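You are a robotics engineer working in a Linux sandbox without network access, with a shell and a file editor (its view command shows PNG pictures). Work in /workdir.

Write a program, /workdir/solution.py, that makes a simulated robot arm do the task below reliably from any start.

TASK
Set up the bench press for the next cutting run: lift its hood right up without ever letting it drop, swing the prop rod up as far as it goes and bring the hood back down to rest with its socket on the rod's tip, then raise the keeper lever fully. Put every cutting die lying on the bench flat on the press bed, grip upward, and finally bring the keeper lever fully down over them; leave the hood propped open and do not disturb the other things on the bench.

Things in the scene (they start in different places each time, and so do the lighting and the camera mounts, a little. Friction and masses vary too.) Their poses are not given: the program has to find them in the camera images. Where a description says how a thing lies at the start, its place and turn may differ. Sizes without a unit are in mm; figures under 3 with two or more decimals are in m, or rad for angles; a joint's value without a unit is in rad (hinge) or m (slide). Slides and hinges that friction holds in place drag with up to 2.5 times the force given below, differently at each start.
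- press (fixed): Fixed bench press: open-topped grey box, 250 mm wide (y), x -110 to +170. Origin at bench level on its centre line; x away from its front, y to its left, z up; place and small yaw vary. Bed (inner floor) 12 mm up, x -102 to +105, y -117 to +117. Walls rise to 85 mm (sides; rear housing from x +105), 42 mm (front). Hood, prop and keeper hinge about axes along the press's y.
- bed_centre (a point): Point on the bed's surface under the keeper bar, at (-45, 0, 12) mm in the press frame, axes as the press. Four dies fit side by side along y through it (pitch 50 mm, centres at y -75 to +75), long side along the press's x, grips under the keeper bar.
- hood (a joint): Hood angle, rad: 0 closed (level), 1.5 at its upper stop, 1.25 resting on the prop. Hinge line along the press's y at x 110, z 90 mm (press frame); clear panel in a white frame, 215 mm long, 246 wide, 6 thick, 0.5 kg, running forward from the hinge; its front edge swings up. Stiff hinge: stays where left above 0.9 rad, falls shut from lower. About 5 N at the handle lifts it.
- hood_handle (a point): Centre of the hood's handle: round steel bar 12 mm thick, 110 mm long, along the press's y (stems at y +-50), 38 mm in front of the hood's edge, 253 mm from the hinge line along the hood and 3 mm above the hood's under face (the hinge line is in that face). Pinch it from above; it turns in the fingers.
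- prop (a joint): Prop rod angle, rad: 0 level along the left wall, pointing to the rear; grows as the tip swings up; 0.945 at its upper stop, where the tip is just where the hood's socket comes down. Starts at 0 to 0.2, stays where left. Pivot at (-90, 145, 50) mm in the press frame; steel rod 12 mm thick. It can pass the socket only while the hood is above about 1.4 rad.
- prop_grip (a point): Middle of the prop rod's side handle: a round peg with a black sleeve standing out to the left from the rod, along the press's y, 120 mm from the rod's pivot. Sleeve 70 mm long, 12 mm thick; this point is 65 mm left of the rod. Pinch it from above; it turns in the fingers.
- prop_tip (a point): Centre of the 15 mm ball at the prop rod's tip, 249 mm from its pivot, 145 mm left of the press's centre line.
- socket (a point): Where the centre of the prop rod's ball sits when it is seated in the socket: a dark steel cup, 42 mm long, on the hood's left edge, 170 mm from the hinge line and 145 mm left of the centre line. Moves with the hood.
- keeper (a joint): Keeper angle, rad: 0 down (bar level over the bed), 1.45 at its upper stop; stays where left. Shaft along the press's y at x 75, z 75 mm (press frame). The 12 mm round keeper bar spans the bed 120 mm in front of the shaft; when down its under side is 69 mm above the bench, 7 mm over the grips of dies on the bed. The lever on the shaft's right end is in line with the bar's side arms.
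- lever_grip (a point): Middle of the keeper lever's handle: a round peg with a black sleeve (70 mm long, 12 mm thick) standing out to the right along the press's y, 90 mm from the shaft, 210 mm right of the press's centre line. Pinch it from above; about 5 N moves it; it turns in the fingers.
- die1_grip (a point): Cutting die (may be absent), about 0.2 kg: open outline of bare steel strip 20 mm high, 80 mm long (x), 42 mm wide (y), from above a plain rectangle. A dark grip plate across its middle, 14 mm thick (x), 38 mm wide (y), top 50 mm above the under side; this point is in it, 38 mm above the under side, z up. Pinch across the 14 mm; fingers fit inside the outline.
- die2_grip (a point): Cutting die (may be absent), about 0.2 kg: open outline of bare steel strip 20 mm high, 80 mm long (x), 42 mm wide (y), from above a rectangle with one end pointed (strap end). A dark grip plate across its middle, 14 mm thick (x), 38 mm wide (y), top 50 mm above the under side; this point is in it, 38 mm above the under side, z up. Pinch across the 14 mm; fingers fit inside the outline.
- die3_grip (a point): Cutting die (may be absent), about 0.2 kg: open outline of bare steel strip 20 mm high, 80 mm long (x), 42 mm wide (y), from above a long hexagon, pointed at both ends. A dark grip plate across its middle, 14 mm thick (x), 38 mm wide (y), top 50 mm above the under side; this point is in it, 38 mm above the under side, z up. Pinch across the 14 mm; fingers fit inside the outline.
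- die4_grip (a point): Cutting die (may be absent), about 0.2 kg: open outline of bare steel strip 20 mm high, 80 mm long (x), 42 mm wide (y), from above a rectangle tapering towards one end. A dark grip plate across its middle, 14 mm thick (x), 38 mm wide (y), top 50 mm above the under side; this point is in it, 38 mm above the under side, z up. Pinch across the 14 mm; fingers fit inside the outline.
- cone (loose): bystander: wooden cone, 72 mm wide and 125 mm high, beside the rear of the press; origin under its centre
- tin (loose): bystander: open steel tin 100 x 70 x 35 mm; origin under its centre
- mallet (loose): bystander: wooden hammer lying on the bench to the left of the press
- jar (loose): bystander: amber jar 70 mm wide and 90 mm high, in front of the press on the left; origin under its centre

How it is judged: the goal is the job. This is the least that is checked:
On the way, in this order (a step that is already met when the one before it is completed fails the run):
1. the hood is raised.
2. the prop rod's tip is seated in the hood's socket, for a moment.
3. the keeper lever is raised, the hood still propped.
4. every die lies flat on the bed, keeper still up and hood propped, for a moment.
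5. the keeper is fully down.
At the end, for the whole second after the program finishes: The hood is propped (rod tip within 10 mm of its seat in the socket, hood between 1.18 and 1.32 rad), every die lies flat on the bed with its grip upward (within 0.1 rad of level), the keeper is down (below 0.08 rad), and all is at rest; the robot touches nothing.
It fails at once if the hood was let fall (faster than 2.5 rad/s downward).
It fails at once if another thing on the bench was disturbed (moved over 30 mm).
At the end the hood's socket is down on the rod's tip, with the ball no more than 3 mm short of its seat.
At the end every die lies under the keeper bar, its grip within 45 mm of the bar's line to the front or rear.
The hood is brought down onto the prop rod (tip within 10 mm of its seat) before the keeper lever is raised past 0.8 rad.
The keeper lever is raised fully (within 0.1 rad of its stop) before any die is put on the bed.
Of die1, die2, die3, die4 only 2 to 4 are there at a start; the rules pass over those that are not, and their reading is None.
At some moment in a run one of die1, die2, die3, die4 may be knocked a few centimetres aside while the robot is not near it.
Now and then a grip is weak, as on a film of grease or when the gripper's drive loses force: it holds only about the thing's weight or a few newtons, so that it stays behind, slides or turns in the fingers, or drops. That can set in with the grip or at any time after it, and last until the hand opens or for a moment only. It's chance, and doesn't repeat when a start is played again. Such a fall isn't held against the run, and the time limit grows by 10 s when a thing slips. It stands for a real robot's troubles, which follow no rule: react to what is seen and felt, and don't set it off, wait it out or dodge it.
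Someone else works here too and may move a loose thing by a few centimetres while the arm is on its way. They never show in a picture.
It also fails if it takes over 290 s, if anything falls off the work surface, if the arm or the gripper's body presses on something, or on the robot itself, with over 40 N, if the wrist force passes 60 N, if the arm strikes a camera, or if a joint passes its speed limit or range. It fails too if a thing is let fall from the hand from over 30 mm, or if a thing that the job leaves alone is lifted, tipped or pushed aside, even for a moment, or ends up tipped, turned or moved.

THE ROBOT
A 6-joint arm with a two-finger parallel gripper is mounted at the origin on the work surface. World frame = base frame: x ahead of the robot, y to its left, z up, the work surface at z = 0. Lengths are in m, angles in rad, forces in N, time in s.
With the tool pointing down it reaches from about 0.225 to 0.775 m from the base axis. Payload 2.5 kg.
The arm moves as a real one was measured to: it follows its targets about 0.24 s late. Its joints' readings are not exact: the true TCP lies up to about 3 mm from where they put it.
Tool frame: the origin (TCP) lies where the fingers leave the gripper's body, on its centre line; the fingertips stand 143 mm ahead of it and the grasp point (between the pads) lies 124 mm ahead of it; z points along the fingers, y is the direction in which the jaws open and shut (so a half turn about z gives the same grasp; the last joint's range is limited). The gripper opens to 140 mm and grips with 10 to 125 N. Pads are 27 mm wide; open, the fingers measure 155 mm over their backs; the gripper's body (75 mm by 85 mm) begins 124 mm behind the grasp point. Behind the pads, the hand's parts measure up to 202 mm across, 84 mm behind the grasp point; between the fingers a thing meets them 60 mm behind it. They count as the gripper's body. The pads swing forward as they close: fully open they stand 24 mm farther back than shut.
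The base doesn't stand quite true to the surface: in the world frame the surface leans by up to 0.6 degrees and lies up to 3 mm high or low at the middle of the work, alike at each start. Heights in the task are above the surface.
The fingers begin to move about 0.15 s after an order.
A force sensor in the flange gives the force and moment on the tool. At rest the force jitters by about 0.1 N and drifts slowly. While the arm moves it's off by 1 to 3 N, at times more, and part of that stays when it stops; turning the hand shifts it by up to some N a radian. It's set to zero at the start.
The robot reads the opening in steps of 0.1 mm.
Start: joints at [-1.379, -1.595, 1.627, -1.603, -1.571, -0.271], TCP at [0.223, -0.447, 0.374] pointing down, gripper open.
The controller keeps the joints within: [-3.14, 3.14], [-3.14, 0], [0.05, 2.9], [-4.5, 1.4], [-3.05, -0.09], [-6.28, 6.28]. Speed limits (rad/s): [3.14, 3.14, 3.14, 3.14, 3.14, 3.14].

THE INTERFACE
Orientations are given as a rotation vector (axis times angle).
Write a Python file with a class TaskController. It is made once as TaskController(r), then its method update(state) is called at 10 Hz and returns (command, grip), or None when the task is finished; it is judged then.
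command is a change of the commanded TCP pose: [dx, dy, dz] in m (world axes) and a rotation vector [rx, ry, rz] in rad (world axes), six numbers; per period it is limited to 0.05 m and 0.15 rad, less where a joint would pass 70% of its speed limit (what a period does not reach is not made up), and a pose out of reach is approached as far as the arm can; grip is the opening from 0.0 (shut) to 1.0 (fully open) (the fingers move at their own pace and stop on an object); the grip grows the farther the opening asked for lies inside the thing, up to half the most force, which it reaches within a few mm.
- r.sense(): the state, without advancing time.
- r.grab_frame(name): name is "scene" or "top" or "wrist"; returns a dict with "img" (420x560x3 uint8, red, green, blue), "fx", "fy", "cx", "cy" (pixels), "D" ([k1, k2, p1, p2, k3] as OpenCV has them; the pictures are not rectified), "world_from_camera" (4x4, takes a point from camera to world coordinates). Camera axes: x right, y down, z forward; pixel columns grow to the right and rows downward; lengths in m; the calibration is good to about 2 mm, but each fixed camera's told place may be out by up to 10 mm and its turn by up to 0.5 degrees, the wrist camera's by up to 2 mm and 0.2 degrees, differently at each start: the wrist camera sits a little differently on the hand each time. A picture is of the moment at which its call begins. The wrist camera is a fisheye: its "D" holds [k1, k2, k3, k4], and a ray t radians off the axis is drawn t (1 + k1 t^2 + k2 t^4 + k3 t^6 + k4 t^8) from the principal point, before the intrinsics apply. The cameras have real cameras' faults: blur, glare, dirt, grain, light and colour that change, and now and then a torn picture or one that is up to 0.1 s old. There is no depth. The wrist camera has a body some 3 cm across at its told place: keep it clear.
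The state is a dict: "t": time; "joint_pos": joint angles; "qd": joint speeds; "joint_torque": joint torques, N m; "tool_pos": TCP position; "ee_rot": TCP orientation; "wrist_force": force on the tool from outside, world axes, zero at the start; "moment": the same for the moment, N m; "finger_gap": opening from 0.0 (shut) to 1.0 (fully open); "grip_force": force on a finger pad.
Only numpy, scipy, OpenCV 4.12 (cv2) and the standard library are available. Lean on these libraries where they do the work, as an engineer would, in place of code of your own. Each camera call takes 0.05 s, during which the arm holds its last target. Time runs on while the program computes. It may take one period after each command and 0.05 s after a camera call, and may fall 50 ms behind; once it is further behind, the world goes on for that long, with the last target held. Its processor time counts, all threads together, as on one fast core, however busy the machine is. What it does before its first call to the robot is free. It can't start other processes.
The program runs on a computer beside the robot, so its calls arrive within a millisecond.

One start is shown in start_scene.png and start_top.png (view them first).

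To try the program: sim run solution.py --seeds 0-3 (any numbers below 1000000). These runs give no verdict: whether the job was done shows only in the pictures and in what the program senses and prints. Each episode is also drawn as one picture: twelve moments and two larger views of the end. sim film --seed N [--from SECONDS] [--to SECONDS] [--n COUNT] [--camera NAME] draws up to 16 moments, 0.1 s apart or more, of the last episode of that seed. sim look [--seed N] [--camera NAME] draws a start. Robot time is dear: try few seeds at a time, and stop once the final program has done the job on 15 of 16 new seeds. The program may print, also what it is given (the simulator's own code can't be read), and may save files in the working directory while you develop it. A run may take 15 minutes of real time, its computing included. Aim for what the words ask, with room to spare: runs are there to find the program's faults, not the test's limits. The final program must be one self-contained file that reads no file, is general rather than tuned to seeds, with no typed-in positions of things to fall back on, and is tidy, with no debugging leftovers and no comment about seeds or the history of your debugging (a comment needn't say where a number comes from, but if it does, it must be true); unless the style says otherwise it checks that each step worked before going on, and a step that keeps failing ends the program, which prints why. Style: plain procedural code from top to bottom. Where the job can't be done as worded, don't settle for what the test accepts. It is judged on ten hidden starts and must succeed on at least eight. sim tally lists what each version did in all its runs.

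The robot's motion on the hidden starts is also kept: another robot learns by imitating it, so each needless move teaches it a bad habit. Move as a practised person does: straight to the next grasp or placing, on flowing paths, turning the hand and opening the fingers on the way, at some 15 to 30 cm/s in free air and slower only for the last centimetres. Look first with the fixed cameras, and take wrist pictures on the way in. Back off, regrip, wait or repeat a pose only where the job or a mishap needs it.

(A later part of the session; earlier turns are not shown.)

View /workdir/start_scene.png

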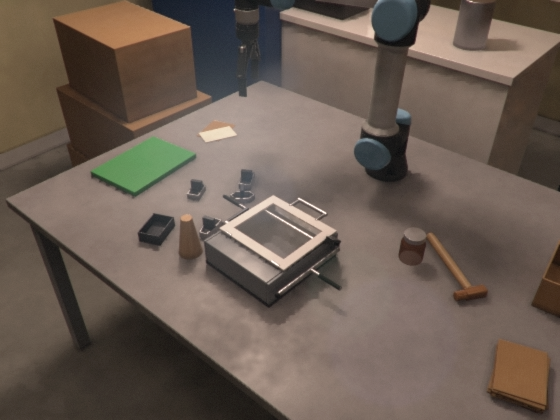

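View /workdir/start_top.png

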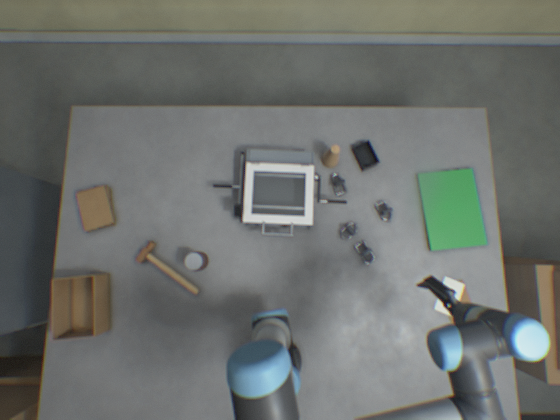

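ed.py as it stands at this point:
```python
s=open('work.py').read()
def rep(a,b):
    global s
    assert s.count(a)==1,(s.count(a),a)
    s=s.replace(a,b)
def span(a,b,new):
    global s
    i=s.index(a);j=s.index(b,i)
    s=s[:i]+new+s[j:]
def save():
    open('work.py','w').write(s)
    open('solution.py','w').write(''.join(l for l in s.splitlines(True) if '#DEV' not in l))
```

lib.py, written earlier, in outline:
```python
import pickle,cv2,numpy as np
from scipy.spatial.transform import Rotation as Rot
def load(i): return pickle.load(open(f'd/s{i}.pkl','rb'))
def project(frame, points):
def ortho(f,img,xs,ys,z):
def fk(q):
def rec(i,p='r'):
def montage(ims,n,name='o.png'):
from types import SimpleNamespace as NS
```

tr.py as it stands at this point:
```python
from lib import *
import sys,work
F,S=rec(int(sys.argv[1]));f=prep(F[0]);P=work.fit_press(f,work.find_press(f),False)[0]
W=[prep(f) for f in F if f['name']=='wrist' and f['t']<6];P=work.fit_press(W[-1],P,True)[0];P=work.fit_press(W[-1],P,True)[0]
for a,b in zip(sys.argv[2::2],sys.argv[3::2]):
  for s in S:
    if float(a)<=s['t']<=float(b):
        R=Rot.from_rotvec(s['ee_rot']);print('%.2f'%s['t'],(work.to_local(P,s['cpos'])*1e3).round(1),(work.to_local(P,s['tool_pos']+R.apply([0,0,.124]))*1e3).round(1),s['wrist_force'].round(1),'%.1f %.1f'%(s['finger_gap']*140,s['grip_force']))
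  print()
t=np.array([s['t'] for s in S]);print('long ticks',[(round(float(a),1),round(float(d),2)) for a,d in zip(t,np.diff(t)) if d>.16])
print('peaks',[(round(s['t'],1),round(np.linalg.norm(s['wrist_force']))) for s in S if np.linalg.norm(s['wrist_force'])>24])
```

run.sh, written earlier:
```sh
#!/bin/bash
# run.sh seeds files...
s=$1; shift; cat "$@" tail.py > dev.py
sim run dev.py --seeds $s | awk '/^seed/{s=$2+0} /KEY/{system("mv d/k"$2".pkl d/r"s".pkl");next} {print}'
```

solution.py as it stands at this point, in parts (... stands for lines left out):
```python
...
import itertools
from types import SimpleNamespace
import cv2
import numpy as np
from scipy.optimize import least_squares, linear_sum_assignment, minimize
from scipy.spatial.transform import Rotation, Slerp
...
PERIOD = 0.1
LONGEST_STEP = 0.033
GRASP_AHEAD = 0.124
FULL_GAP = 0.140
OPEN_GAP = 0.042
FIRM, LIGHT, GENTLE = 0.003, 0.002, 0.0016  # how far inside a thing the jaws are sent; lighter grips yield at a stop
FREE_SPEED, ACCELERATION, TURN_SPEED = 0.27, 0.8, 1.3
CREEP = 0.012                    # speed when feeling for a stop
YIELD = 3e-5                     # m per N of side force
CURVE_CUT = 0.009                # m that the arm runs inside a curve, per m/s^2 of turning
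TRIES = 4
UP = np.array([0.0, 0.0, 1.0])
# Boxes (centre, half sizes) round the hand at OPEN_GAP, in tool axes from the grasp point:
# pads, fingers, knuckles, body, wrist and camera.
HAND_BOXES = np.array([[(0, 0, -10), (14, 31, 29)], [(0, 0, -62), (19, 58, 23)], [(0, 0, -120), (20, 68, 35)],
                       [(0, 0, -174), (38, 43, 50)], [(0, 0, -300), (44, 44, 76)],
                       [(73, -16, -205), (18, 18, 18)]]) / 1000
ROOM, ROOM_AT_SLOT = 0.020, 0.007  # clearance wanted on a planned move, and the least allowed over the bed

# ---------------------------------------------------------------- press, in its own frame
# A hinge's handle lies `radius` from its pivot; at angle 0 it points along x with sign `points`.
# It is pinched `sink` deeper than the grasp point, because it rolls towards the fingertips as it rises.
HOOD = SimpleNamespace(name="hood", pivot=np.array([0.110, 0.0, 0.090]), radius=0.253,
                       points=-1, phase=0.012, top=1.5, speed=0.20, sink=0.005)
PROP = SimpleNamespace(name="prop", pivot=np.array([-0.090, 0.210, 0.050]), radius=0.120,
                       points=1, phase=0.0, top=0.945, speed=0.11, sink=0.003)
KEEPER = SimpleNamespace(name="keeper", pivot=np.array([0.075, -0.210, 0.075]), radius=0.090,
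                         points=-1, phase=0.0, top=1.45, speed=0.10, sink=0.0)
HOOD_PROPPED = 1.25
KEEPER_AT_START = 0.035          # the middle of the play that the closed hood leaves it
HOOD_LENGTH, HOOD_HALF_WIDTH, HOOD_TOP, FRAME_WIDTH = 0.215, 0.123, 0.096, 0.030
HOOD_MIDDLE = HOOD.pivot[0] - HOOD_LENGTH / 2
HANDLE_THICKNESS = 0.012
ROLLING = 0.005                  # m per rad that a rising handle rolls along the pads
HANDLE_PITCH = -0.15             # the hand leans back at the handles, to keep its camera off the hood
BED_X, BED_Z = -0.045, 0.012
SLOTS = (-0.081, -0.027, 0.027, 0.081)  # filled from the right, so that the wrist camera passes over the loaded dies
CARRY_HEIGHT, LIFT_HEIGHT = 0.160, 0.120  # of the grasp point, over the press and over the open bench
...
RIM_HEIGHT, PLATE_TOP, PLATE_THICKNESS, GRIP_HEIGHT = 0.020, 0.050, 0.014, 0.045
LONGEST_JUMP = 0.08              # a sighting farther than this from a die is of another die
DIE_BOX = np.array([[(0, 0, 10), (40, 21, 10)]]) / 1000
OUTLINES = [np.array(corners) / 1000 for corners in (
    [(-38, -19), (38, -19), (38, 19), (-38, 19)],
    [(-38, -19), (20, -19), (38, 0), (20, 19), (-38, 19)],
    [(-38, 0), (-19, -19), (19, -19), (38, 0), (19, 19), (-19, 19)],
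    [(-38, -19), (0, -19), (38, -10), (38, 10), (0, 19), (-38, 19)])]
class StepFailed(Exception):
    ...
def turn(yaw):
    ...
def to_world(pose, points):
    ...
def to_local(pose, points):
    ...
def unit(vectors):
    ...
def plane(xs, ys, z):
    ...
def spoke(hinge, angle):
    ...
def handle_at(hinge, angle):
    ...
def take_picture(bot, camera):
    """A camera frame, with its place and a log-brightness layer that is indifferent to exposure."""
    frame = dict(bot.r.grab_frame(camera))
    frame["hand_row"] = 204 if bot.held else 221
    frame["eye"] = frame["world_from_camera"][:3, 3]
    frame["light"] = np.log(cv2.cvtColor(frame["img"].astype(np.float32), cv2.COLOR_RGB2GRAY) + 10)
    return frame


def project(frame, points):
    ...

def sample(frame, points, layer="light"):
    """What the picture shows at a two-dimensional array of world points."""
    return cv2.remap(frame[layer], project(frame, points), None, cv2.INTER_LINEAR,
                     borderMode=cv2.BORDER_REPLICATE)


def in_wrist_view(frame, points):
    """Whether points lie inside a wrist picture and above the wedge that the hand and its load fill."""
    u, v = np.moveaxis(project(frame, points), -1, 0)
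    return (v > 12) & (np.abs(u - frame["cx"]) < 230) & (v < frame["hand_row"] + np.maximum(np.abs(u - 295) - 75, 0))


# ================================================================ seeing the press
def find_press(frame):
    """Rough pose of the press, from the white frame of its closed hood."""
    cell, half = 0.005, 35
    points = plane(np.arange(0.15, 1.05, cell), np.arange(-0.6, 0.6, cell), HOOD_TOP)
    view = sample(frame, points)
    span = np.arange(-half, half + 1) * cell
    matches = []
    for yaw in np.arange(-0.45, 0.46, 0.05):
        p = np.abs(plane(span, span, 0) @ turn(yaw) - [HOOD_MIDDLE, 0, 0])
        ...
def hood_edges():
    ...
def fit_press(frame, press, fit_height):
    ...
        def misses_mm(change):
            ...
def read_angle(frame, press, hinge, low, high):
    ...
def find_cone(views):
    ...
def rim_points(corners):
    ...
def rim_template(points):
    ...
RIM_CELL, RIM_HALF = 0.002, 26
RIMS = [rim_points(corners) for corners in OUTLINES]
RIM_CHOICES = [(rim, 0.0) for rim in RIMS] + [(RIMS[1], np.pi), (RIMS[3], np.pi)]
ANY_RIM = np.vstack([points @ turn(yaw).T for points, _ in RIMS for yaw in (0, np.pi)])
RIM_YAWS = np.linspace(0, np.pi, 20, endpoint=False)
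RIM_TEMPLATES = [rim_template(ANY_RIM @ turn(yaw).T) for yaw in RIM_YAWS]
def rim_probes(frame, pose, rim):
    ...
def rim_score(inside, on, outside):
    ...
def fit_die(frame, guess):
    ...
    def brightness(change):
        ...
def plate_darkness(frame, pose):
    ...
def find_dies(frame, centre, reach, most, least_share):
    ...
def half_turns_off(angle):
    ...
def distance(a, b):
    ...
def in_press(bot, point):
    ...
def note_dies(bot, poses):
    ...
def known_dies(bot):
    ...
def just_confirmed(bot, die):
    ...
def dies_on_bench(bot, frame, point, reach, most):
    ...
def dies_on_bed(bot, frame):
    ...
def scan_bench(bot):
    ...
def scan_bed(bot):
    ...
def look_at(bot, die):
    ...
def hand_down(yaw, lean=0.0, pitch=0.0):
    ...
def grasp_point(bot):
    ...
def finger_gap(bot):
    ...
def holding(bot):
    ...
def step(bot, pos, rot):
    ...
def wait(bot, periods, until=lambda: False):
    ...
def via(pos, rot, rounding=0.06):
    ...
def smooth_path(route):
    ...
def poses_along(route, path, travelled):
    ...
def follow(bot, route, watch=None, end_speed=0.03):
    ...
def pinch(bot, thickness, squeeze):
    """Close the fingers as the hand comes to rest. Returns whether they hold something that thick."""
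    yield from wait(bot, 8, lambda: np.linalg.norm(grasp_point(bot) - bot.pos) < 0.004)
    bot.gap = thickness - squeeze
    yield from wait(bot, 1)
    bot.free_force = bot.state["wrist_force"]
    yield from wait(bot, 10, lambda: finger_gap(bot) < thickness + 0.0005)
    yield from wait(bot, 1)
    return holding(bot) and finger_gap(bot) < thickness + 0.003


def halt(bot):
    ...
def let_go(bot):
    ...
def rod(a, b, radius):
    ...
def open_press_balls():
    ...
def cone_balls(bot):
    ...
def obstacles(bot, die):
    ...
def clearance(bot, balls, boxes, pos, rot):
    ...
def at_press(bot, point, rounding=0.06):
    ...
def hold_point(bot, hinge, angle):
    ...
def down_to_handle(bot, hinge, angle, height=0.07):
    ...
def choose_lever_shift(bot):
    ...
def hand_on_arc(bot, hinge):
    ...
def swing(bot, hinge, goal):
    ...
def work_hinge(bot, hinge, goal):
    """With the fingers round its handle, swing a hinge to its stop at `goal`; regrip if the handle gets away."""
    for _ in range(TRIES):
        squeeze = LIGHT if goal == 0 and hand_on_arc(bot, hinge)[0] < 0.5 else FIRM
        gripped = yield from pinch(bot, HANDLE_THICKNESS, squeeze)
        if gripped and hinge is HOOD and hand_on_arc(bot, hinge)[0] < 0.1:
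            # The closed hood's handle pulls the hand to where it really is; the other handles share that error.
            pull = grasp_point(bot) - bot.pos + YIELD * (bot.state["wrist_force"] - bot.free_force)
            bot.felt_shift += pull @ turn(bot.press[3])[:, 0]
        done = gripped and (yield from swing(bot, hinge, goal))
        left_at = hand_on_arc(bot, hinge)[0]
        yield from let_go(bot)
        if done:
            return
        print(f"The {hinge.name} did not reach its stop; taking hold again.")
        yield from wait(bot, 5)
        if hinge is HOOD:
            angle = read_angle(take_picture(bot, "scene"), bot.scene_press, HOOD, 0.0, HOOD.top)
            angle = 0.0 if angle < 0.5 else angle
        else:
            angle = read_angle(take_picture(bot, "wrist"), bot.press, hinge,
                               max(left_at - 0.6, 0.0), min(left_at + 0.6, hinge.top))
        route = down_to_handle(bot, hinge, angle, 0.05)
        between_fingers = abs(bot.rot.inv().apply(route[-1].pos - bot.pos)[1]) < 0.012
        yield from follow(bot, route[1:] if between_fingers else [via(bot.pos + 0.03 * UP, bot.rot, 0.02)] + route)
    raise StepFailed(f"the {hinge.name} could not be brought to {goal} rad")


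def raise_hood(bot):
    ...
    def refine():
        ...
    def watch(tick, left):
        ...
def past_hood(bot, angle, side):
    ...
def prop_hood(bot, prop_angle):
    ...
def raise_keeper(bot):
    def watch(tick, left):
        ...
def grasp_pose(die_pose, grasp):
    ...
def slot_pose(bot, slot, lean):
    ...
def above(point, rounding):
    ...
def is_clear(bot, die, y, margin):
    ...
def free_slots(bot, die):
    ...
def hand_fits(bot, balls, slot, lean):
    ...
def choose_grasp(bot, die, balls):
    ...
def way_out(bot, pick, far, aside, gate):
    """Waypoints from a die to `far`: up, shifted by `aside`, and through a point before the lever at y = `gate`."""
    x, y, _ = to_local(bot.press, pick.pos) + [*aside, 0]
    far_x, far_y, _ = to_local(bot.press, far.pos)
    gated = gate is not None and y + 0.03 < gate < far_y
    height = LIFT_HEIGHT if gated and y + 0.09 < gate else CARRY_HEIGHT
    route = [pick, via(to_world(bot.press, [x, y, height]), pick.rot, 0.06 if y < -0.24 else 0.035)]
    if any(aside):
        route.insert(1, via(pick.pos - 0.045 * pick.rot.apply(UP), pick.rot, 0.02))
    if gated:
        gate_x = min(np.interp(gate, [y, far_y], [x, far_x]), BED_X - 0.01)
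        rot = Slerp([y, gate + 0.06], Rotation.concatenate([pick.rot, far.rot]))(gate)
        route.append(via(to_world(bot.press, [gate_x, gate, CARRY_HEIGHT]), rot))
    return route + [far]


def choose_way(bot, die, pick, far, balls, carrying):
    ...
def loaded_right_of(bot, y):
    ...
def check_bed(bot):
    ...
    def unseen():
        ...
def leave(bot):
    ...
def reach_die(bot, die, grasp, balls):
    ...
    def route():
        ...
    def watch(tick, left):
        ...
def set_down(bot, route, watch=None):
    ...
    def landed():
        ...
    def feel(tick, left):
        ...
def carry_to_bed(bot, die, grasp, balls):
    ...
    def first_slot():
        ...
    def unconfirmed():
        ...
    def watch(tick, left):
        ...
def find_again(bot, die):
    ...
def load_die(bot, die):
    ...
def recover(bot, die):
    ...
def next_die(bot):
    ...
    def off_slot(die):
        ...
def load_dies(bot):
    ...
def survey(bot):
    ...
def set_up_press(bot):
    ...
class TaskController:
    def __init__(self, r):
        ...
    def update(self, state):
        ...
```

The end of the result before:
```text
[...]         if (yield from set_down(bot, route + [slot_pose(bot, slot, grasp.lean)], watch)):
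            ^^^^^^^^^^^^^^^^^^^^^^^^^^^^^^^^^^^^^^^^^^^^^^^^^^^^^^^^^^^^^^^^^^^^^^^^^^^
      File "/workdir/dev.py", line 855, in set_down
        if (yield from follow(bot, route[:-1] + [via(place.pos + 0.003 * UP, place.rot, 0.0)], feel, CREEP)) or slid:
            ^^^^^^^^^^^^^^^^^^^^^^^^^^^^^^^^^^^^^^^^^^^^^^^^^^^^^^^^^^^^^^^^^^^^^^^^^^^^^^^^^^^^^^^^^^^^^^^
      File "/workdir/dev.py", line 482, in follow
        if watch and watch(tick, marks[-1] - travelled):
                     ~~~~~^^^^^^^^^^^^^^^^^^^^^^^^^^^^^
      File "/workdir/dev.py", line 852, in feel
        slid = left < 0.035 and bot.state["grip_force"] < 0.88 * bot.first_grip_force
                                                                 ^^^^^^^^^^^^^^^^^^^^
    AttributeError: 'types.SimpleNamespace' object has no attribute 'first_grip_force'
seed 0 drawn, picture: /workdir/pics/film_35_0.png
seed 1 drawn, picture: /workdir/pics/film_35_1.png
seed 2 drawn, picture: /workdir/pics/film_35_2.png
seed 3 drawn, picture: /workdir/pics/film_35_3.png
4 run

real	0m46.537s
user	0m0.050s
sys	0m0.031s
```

```bash
cd /workdir; python3 - <<'E'
from ed import *
rep('''    yield from wait(bot, 1)
    return holding(bot) and''','''    yield from wait(bot, 1)
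    bot.first_grip_force = bot.state["grip_force"]
    return holding(bot) and''')
save()
E
cat > near.py <<'E'
from lib import *
import sys,work
ims=[]
for a in sys.argv[1:]:
    s,t0,t1,x,y=map(float,a.split(','));F,S=rec(int(s));f=prep(F[0]);P=work.fit_press(f,work.find_press(f),False)[0]
    W=[prep(f) for f in F if f['name']=='wrist' and f['t']<6];P=work.fit_press(W[-1],P,True)[0];P=work.fit_press(W[-1],P,True)[0]
    c=work.to_world(P,[x/1e3,y/1e3,0])
    for f in F:
        if f['name']=='wrist' and t0<=f['t']<=t1:
            f=prep(f);D=work.find_dies(f,c,.05,2,0.)
            g=c+work.plane(np.arange(.075,-.075,-.0005)[:300],np.arange(.075,-.075,-.0005)[:300],.02);im=work.sample(f,g,'img')
            print(int(s),'%.2f'%f['t'],work.project(f,c+[0,0,.02]),[((work.to_local(P,q[:3])[:2]*1e3).round().tolist(),round(float(q[3]-P[3]),2),round(float(work.fit_die(f,q)[1]),2),round(float(work.plate_darkness(f,q)),2)) for q in D])
            ims.append(cv2.putText(im,'%d %.2f'%(s,f['t']),(3,14),0,.5,(255,255,0),1))
montage(ims[:36],6)
E
python3 near.py 2,23.5,26,41,-320; python3 tr.py 2 26.3 30.2 | awk '{print $1,$(NF-1),$NF}' | tr '\n' ';'
```

View /workdir/o.png

```text
2 23.50 [317.4663 136.7738] [([41.0, -320.0], 2.77, 1.0, 0.58)]
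2 23.85 [308.6184 161.1143] [([41.0, -321.0], 2.78, 1.0, 0.65)]
2 24.30 [301.2737 219.2667] [([42.0, -320.0], 2.79, 1.0, 0.4)]
2 24.55 [303.9965 245.8536] [([42.0, -365.0], 3.24, 0.2, 0.21)]
2 24.70 [301.9162 244.724 ] [([44.0, -361.0], 2.77, 0.09, 0.18)]
2 24.85 [298.5745 237.8632] [([40.0, -353.0], 2.82, 0.09, 0.22)]
2 25.00 [295.0492 229.9056] [([28.0, -353.0], 2.73, 0.23, 0.19)]
2 25.15 [292.3277 224.2401] []
2 25.30 [291.0657 221.7227] [([43.0, -321.0], 2.78, 1.0, 0.31), ([29.0, -354.0], 5.76, 0.23, 0.17)]
2 25.45 [290.5617 220.8573] [([43.0, -321.0], 2.78, 1.0, 0.3)]
2 25.60 [290.4592 219.3532] [([43.0, -320.0], 2.79, 1.0, 0.37)]
26.35 42.0 0.0;26.45 42.0 0.0;26.55 32.1 0.0;26.65 13.2 18.2;26.75 13.2 19.9;26.85 13.1 19.6;27.00 13.1 19.6;27.10 13.1 19.6;27.20 13.1 19.6;27.30 13.1 19.6;27.45 13.1 19.6;27.55 13.1 19.6;27.65 13.1 19.6;27.75 13.1 19.5;27.90 13.1 19.5;28.00 13.1 19.5;28.10 13.1 19.5;28.20 13.1 19.5;28.35 13.1 19.5;28.45 13.1 19.5;28.55 13.1 19.6;28.65 13.1 19.6;28.80 13.1 19.5;28.90 13.1 19.6;
awk: cmd. line:1: (FILENAME=- FNR=25) fatal: attempt to access field -1
```

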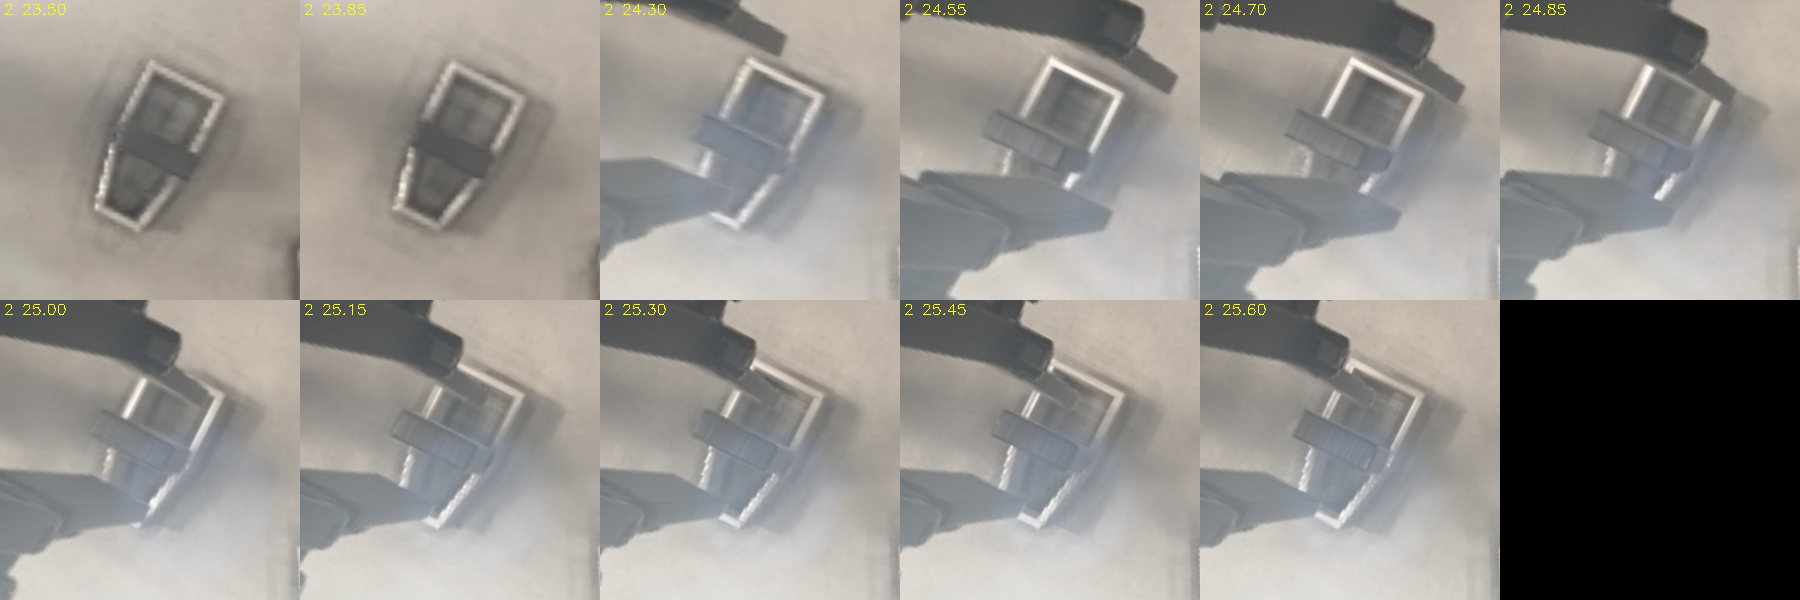

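```bash
cd /workdir; python3 - <<'E'
from ed import *
rep("and y + 0.09 < gate else CARRY_HEIGHT","and y + 0.09 < gate else max(CARRY_HEIGHT, far_z)")
rep("far_x, far_y, _ =","far_x, far_y, far_z =")
rep('''frame["hand_row"] = 204 if bot.held else 221''','''frame["hand_is_full"] = bot.held is not None''')
span("def in_wrist_view","# ====",'''def in_wrist_view(frame, points):
    """Whether points lie inside a wrist picture and outside the wedge that the hand and its load fill."""
    u, v = np.moveaxis(project(frame, points), -1, 0)
    off_middle = np.abs(u - FINGERS_COLUMN)
    clear = v < (HELD_DIE_ROW if frame["hand_is_full"] else FINGERTIPS_ROW) + np.maximum(off_middle - 75, 0)
    if not frame["hand_is_full"]:
        clear |= (off_middle < 16) & (v < FINGERTIPS_ROW + 35)
    return clear & (v > 12) & (np.abs(u - frame["cx"]) < 230)


''')
rep("ROOM, ROOM_AT_SLOT =","FINGERS_COLUMN, FINGERTIPS_ROW, HELD_DIE_ROW = 294, 221, 204  # where the hand shows in wrist pictures\nROOM, ROOM_AT_SLOT =")
save()
E
time ./run.sh 0-3 work.py
```

```text
seed 0: ran (59.0 s)
  peaks (forces smoothed over 0.04 s; joint_speed as a share of its limit): {'wrist_N': 35.83, 'joint_speed': 0.49}; upsets: ['die1 knocked at 52.2 s']
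  printed:
    hood 7.3 1.508 True; prop 12.3 0.946 True; hood 16.7 1.254 True; keeper 21.9 1.442 True; dies [([-138.0, -306.0], 9), ([-35.0, -389.0], 8), ([77.0, -321.0], 9), ([-30.0, -192.0], 7)] [ 0.5748  0.0307 -0.0004 -0.1131] 0.0 0.0026
    put 28.2 -0.081 0.1 0.0 0.0151 3 1.05; put 35.0 -0.027 1.0 0.21 0.02 3 1.04; put 42.1 0.027 -1.2 0.0 0.02 3 1.05; put 50.4 0.081 -0.4 0.0 0.02 3 1.01; keeper 56.5 -0.047 True; end [([-46.0, 26.0], 9), ([-45.0, 81.0], 3), ([-45.0, -27.0], 13), ([-45.0, -81.0], 17)]
    The press is set up with 4 dies.
seed 1: ran (61.95 s)
  peaks (forces smoothed over 0.04 s; joint_speed as a share of its limit): {'wrist_N': 32.85, 'joint_speed': 0.5}; upsets: ['die3 knocked at 45.5 s']
  printed:
    hood 7.3 1.508 True; prop 12.8 0.990 True; hood 17.1 1.254 True; keeper 22.6 1.464 True; dies [([-125.0, -460.0], 10), ([-288.0, -300.0], 8), ([-168.0, -213.0], 8), ([-27.0, -368.0], 7)] [ 0.6002  0.042  -0.0009  0.1002] 0.0 0.0001
    put 29.1 -0.081 -0.4 0.0 0.02 2 1.00; put 36.0 -0.027 0.2 0.0 0.02 3 1.08; put 43.7 0.027 -2.2 0.0 0.02 3 1.08; 50.95 The loaded dies are not as they were left; looking over the bed.
    put 53.6 0.089 -1.0 0.0 0.02 2 1.09; keeper 59.5 -0.004 True; end [([-45.0, 89.0], 3), ([-46.0, 33.0], 14), ([-44.0, -82.0], 26), ([-60.0, -6.0], 19)]
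    The press is set up with 4 dies.
seed 2: ran (66.1 s)
  peaks (forces smoothed over 0.04 s; joint_speed as a share of its limit): {'wrist_N': 40.29, 'joint_speed': 0.34}; upsets: ['die1 was moved 19 mm at 24.8 s', 'die4 knocked at 58.6 s']
  printed:
    hood 7.7 1.508 True; prop 13.1 0.990 True; hood 17.4 1.254 True; keeper 22.8 1.465 True; dies [([-36.0, -425.0], 11), ([94.0, -496.0], 10), ([-46.0, -575.0], 6), ([41.0, -320.0], 9)] [ 0.5439  0.1235 -0.0007 -0.1047] 0.0 0.0017
    put 29.1 -0.081 0.8 0.0 0.02 3 1.01; put 36.4 -0.027 -0.3 0.0 0.02 3 1.01; replan 38.4 38.35 3 True [-0.0027 -0.2984  0.146 ]; 41.5 True [ 0.1102 -0.4977  0.0886]
    A die got out of the fingers; looking for it.
    put 48.0 0.027 0.3 0.0 0.02 3 1.11; put 57.7 0.081 -1.3 0.0 0.02 3 1.04; keeper 63.6 -0.018 True; end [([-46.0, -26.0], 12), ([-45.0, 81.0], 3), ([-46.0, -80.0], 16), ([-45.0, 28.0], 6)]
    The press is set up with 4 dies.
seed 3: ran (54.95 s)
  peaks (forces smoothed over 0.04 s; joint_speed as a share of its limit): {'wrist_N': 33.68, 'joint_speed': 0.32}; upsets: ['die1 was moved 25 mm at 0.6 s', 'die4 knocked at 38.3 s']
  printed:
    hood 7.5 1.509 True; prop 13.1 0.996 True; hood 17.4 1.254 True; keeper 22.8 1.468 True; dies [([-179.0, -423.0], 9), ([11.0, -398.0], 9), ([-155.0, -304.0], 9)] [0.5628 0.0994 0.0008 0.0112] 0.0 0.0006
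    put 29.5 -0.081 -1.1 0.0 0.02 3 1.07; put 36.6 -0.027 0.3 0.0 0.02 3 1.10; 43.1 The loaded dies are not as they were left; looking over the bed.
    put 47.0 -0.027 -1.4 0.0 0.02 1 1.03; keeper 52.5 -0.005 True; end [([-45.0, -27.0], 3), ([-61.0, 36.0], 9), ([-44.0, -82.0], 21)]
    The press is set up with 3 dies.
seed 0 drawn, picture: /workdir/pics/film_39_0.png
seed 1 drawn, picture: /workdir/pics/film_39_1.png
seed 2 drawn, picture: /workdir/pics/film_39_2.png
seed 3 drawn, picture: /workdir/pics/film_39_3.png
4 run

real	2m13.913s
user	0m0.064s
sys	0m0.027s
```

```bash
cd /workdir; python3 - <<'E'
from ed import *
rep('''        if gripped and hinge is HOOD''','''        if hinge is KEEPER: [take_picture(bot,c) for c in ("top","top","scene")]  #DEV
        if gripped and hinge is HOOD''')
rep('''        if done:
''','''        if hinge is KEEPER: [take_picture(bot,c) for c in ("top","top","scene")]  #DEV
        if done:
''')
save()
E
time ./run.sh 4-12 work.py | grep -v drawn; ./run.sh 17 work.py
```

```text
seed 4: ran (55.3 s)
  peaks (forces smoothed over 0.04 s; joint_speed as a share of its limit): {'wrist_N': 47.24, 'joint_speed': 0.35}
  printed:
    hood 7.8 1.509 True; prop 13.1 0.969 True; hood 17.4 1.255 True; keeper 22.9 1.450 True; dies [([-141.0, -567.0], 5), ([10.0, -492.0], 10), ([4.0, -358.0], 10), ([188.0, -470.0], 1)] [ 0.5427  0.1877 -0.0028 -0.1001] 0.0 0.0014
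    put 29.4 -0.081 0.1 0.0 0.02 3 1.08; put 37.3 -0.027 -0.1 0.0 0.02 3 1.03; put 46.6 0.027 -2.0 0.0 0.02 3 1.07; keeper 52.7 -0.045 True; end [([-45.0, 27.0], 3), ([-45.0, -27.0], 7), ([-45.0, -81.0], 12), ([188.0, -470.0], 1)]
    The press is set up with 3 dies.
seed 5: ran (46.75 s)
  peaks (forces smoothed over 0.04 s; joint_speed as a share of its limit): {'wrist_N': 30.24, 'joint_speed': 0.48}
  printed:
    hood 7.9 1.508 True; prop 13.4 0.983 True; hood 17.7 1.255 True; keeper 23.3 1.471 True; dies [([-58.0, -483.0], 12), ([82.0, -464.0], 6)] [ 0.523   0.1981 -0.0018 -0.0625] 0.0 0.0015
    put 30.9 -0.081 1.0 0.0 0.02 3 1.03; put 38.6 -0.027 -0.4 0.0 0.02 3 1.01; keeper 44.1 0.004 True; end [([-45.0, -27.0], 3), ([-46.0, -81.0], 7)]
    The press is set up with 2 dies.
seed 6: ran (44.7 s)
  peaks (forces smoothed over 0.04 s; joint_speed as a share of its limit): {'wrist_N': 41.75, 'joint_speed': 0.32}; upsets: ['die1 knocked at 21.1 s']
  printed:
    hood 7.5 1.509 True; prop 12.7 0.976 True; hood 16.9 1.255 True; keeper 22.4 1.453 True; dies [([-75.0, -387.0], 11), ([59.0, -411.0], 10)] [ 0.5572  0.1111  0.0014 -0.0316] 0.0 0.0026
    replan 22.9 22.95 3 True [ 0.0664 -0.2101  0.1782]; put 29.0 -0.081 -0.2 0.0 0.02 3 1.03; put 36.3 -0.027 0.8 0.0 0.02 3 1.00; keeper 42.1 -0.032 True; end [([-46.0, -82.0], 7), ([-45.0, -27.0], 3)]
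    The press is set up with 2 dies.
seed 7: ran (66.7 s)
  peaks (forces smoothed over 0.04 s; joint_speed as a share of its limit): {'wrist_N': 44.9, 'joint_speed': 0.37}; upsets: ['die2 knocked at 32.2 s']
  printed:
    hood 7.9 1.508 True; prop 13.5 0.998 True; hood 17.8 1.254 True; keeper 23.4 1.468 True; dies [([-68.0, -544.0], 7), ([159.0, -488.0], 6), ([-90.0, -638.0], 4), ([117.0, -345.0], 7)] [ 0.514   0.1914 -0.0003 -0.0747] 0.0 -0.0001
    put 30.1 -0.081 1.2 0.0 0.02 3 1.08; replan 32.6 32.65 3 False [ 0.1257 -0.4444  0.1262]; put 39.0 -0.027 0.9 0.0 0.02 3 1.03; put 48.0 0.027 -1.2 0.0 0.02 3 1.07; put 58.0 0.081 -1.4 0.0 0.02 3 1.02; keeper 64.1 -0.018 True; end [([-44.0, 29.0], 6), ([-44.0, -26.0], 11), ([-45.0, 81.0], 3), ([-44.0, -85.0], 14)]
    The press is set up with 4 dies.
seed 8: ran (64.4 s)
  peaks (forces smoothed over 0.04 s; joint_speed as a share of its limit): {'wrist_N': 33.27, 'joint_speed': 0.46}; upsets: ['die4 knocked at 16.6 s', 'die1 was moved 16 mm at 36.6 s']
  printed:
    hood 7.3 1.508 True; prop 12.5 0.981 True; hood 16.8 1.254 True; keeper 22.4 1.465 True; dies [([-211.0, -494.0], 7), ([-66.0, -367.0], 11), ([-285.0, -312.0], 11), ([50.0, -380.0], 1)] [ 0.6047  0.0598 -0.0022  0.0622] 0.0 0.001
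    26.8 True [-0.0622 -0.3599  0.0889]
    A die got out of the fingers; looking for it.
    29.4 True [-0.0624 -0.3567  0.089 ]
    A die got out of the fingers; looking for it.
    put 34.8 -0.081 0.0 0.0 0.02 3 1.04; replan 36.9 36.9 3 True [-0.2645 -0.2889  0.1209]; put 42.3 -0.027 -2.2 0.0 0.02 3 1.08; put 50.6 0.027 -1.4 0.0 0.02 3 1.02; replan 53.5 52.15 3 False [ 0.0431 -0.3893  0.0832]; keeper 61.8 -0.009 True; end [([-45.0, 27.0], 3), ([-45.0, -27.0], 7), ([-45.0, -81.0], 12)]
    The press is set up with 3 dies.
seed 9: ran (70.7 s)
  peaks (forces smoothed over 0.04 s; joint_speed as a share of its limit): {'wrist_N': 41.32, 'joint_speed': 0.36}; upsets: ['die1 was moved 22 mm at 25.5 s', 'die4 knocked at 41.8 s']
  printed:
    hood 7.7 1.508 True; prop 13.1 0.992 True; hood 17.4 1.255 True; keeper 22.9 1.465 True; dies [([-21.0, -561.0], 6), ([-128.0, -467.0], 11), ([15.0, -380.0], 9), ([-281.0, -451.0], 3)] [ 0.5455  0.1509 -0.0007  0.0596] 0.0 0.0022
    put 29.6 -0.081 0.9 0.0 0.02 3 1.02; put 37.4 -0.027 -0.9 0.0 0.02 3 1.10; 44.35 The loaded dies are not as they were left; looking over the bed.
    put 47.8 0.081 -2.1 0.0 0.02 1 1.04; put 53.0 -0.027 0.3 -0.21 0.0109 2 1.09; replan 55.5 55.5 3 True [-0.0379 -0.4422  0.1331]; put 62.2 0.027 -0.0 0.0 0.02 3 1.05; keeper 68.1 -0.015 True; end [([-45.0, 27.0], 3), ([-46.0, -28.0], 7), ([-47.0, -80.0], 36), ([-46.0, 83.0], 5)]
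    The press is set up with 4 dies.
seed 10: ran (64.7 s)
  peaks (forces smoothed over 0.04 s; joint_speed as a share of its limit): {'wrist_N': 44.51, 'joint_speed': 0.34}; upsets: ['die2 knocked at 17.3 s']
  printed:
    hood 7.5 1.508 True; prop 12.8 0.974 True; hood 17.1 1.254 True; keeper 22.6 1.441 True; dies [([-93.0, -405.0], 11), ([-204.0, -418.0], 9), ([159.0, -276.0], 4), ([22.0, -452.0], 4)] [ 0.5517  0.0939 -0.0019 -0.0813] 0.0 0.0007
    put 29.1 -0.081 1.7 0.21 0.0041 4 1.11; put 36.7 -0.027 -1.0 0.0 0.02 3 1.06; 41.3 True [ 0.0194 -0.4447  0.0888]
    A die got out of the fingers; looking for it.
    put 47.2 0.027 3.6 0.0 0.02 3 1.01; put 55.8 0.081 -2.2 0.0 0.02 3 1.05; keeper 62.1 -0.045 True; end [([-43.0, -29.0], 12), ([-45.0, 81.0], 3), ([-43.0, -80.0], 17), ([-44.0, 28.0], 7)]
    The press is set up with 4 dies.
seed 11: ran (35.25 s)
  peaks (forces smoothed over 0.04 s; joint_speed as a share of its limit): {'wrist_N': 31.43, 'joint_speed': 0.34}; upsets: ['die3 knocked at 24.8 s']
  printed:
    hood 7.3 1.508 True; prop 12.6 0.963 True; hood 16.9 1.254 True; keeper 22.4 1.456 True; dies [([-6.0, -499.0], 9), ([24.0, -341.0], 10), ([-204.0, -419.0], 7), ([31.0, -205.0], 8)] [ 0.5592  0.0262 -0.0032 -0.117 ] 0.0 0.0027
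    replan 24.7 24.7 3 False [ 0.0194 -0.2272  0.074 ]; replan 29.0 28.3 3 False [ 0.0162 -0.2288  0.0768]; replan 33.3 32.6 3 False [ 0.017  -0.2284  0.0757]; Stopped: there is no room for the hand at a die or on the bed.
seed 12: ran (69.2 s)
  peaks (forces smoothed over 0.04 s; joint_speed as a share of its limit): {'wrist_N': 41.03, 'joint_speed': 0.48}; upsets: ['die2 knocked at 16.2 s']
  printed:
    hood 8.2 1.510 True; prop 13.8 0.997 True; hood 18.1 1.255 True; keeper 23.8 1.470 True; dies [([41.0, -561.0], 7), ([172.0, -501.0], 12), ([-57.0, -567.0], 7), ([87.0, -426.0], 10)] [ 0.51    0.2462  0.0009 -0.0876] 0.0 0.0005
    put 31.1 -0.081 1.0 0.0 0.02 3 1.03; put 39.7 -0.027 1.1 0.0 0.02 3 1.08; 44.6 True [ 0.0416 -0.5621  0.0706]
    A die got out of the fingers; looking for it.
    put 51.1 0.027 -0.0 0.0 0.02 3 1.04; put 60.6 0.081 -0.9 0.0 0.02 3 1.05; keeper 66.6 -0.007 True; end [([-45.0, -26.0], 12), ([-45.0, 81.0], 3), ([-46.0, -83.0], 17), ([-45.0, 27.0], 7)]
    The press is set up with 4 dies.
9 run
seed 17: ran (44.2 s)
  peaks (forces smoothed over 0.04 s; joint_speed as a share of its limit): {'wrist_N': 34.76, 'joint_speed': 0.51}
  printed:
    hood 7.1 1.508 True; prop 12.6 0.988 True; hood 16.9 1.254 True; keeper 22.5 1.471 True; dies [([-117.0, -333.0], 10), ([-189.0, -142.0], 4)] [ 0.5892 -0.0346  0.0003 -0.0443] 0.012 0.0011
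    put 29.2 -0.081 -1.1 0.0 0.02 2 1.04; put 36.1 -0.027 -0.9 0.0 0.02 3 1.06; keeper 41.6 0.012 True; end [([-45.0, -27.0], 3), ([-45.0, -81.0], 8)]
    The press is set up with 2 dies.
seed 17 drawn, picture: /workdir/pics/film_49_17.png
1 run

real	5m34.176s
user	0m0.076s
sys	0m0.035s
```

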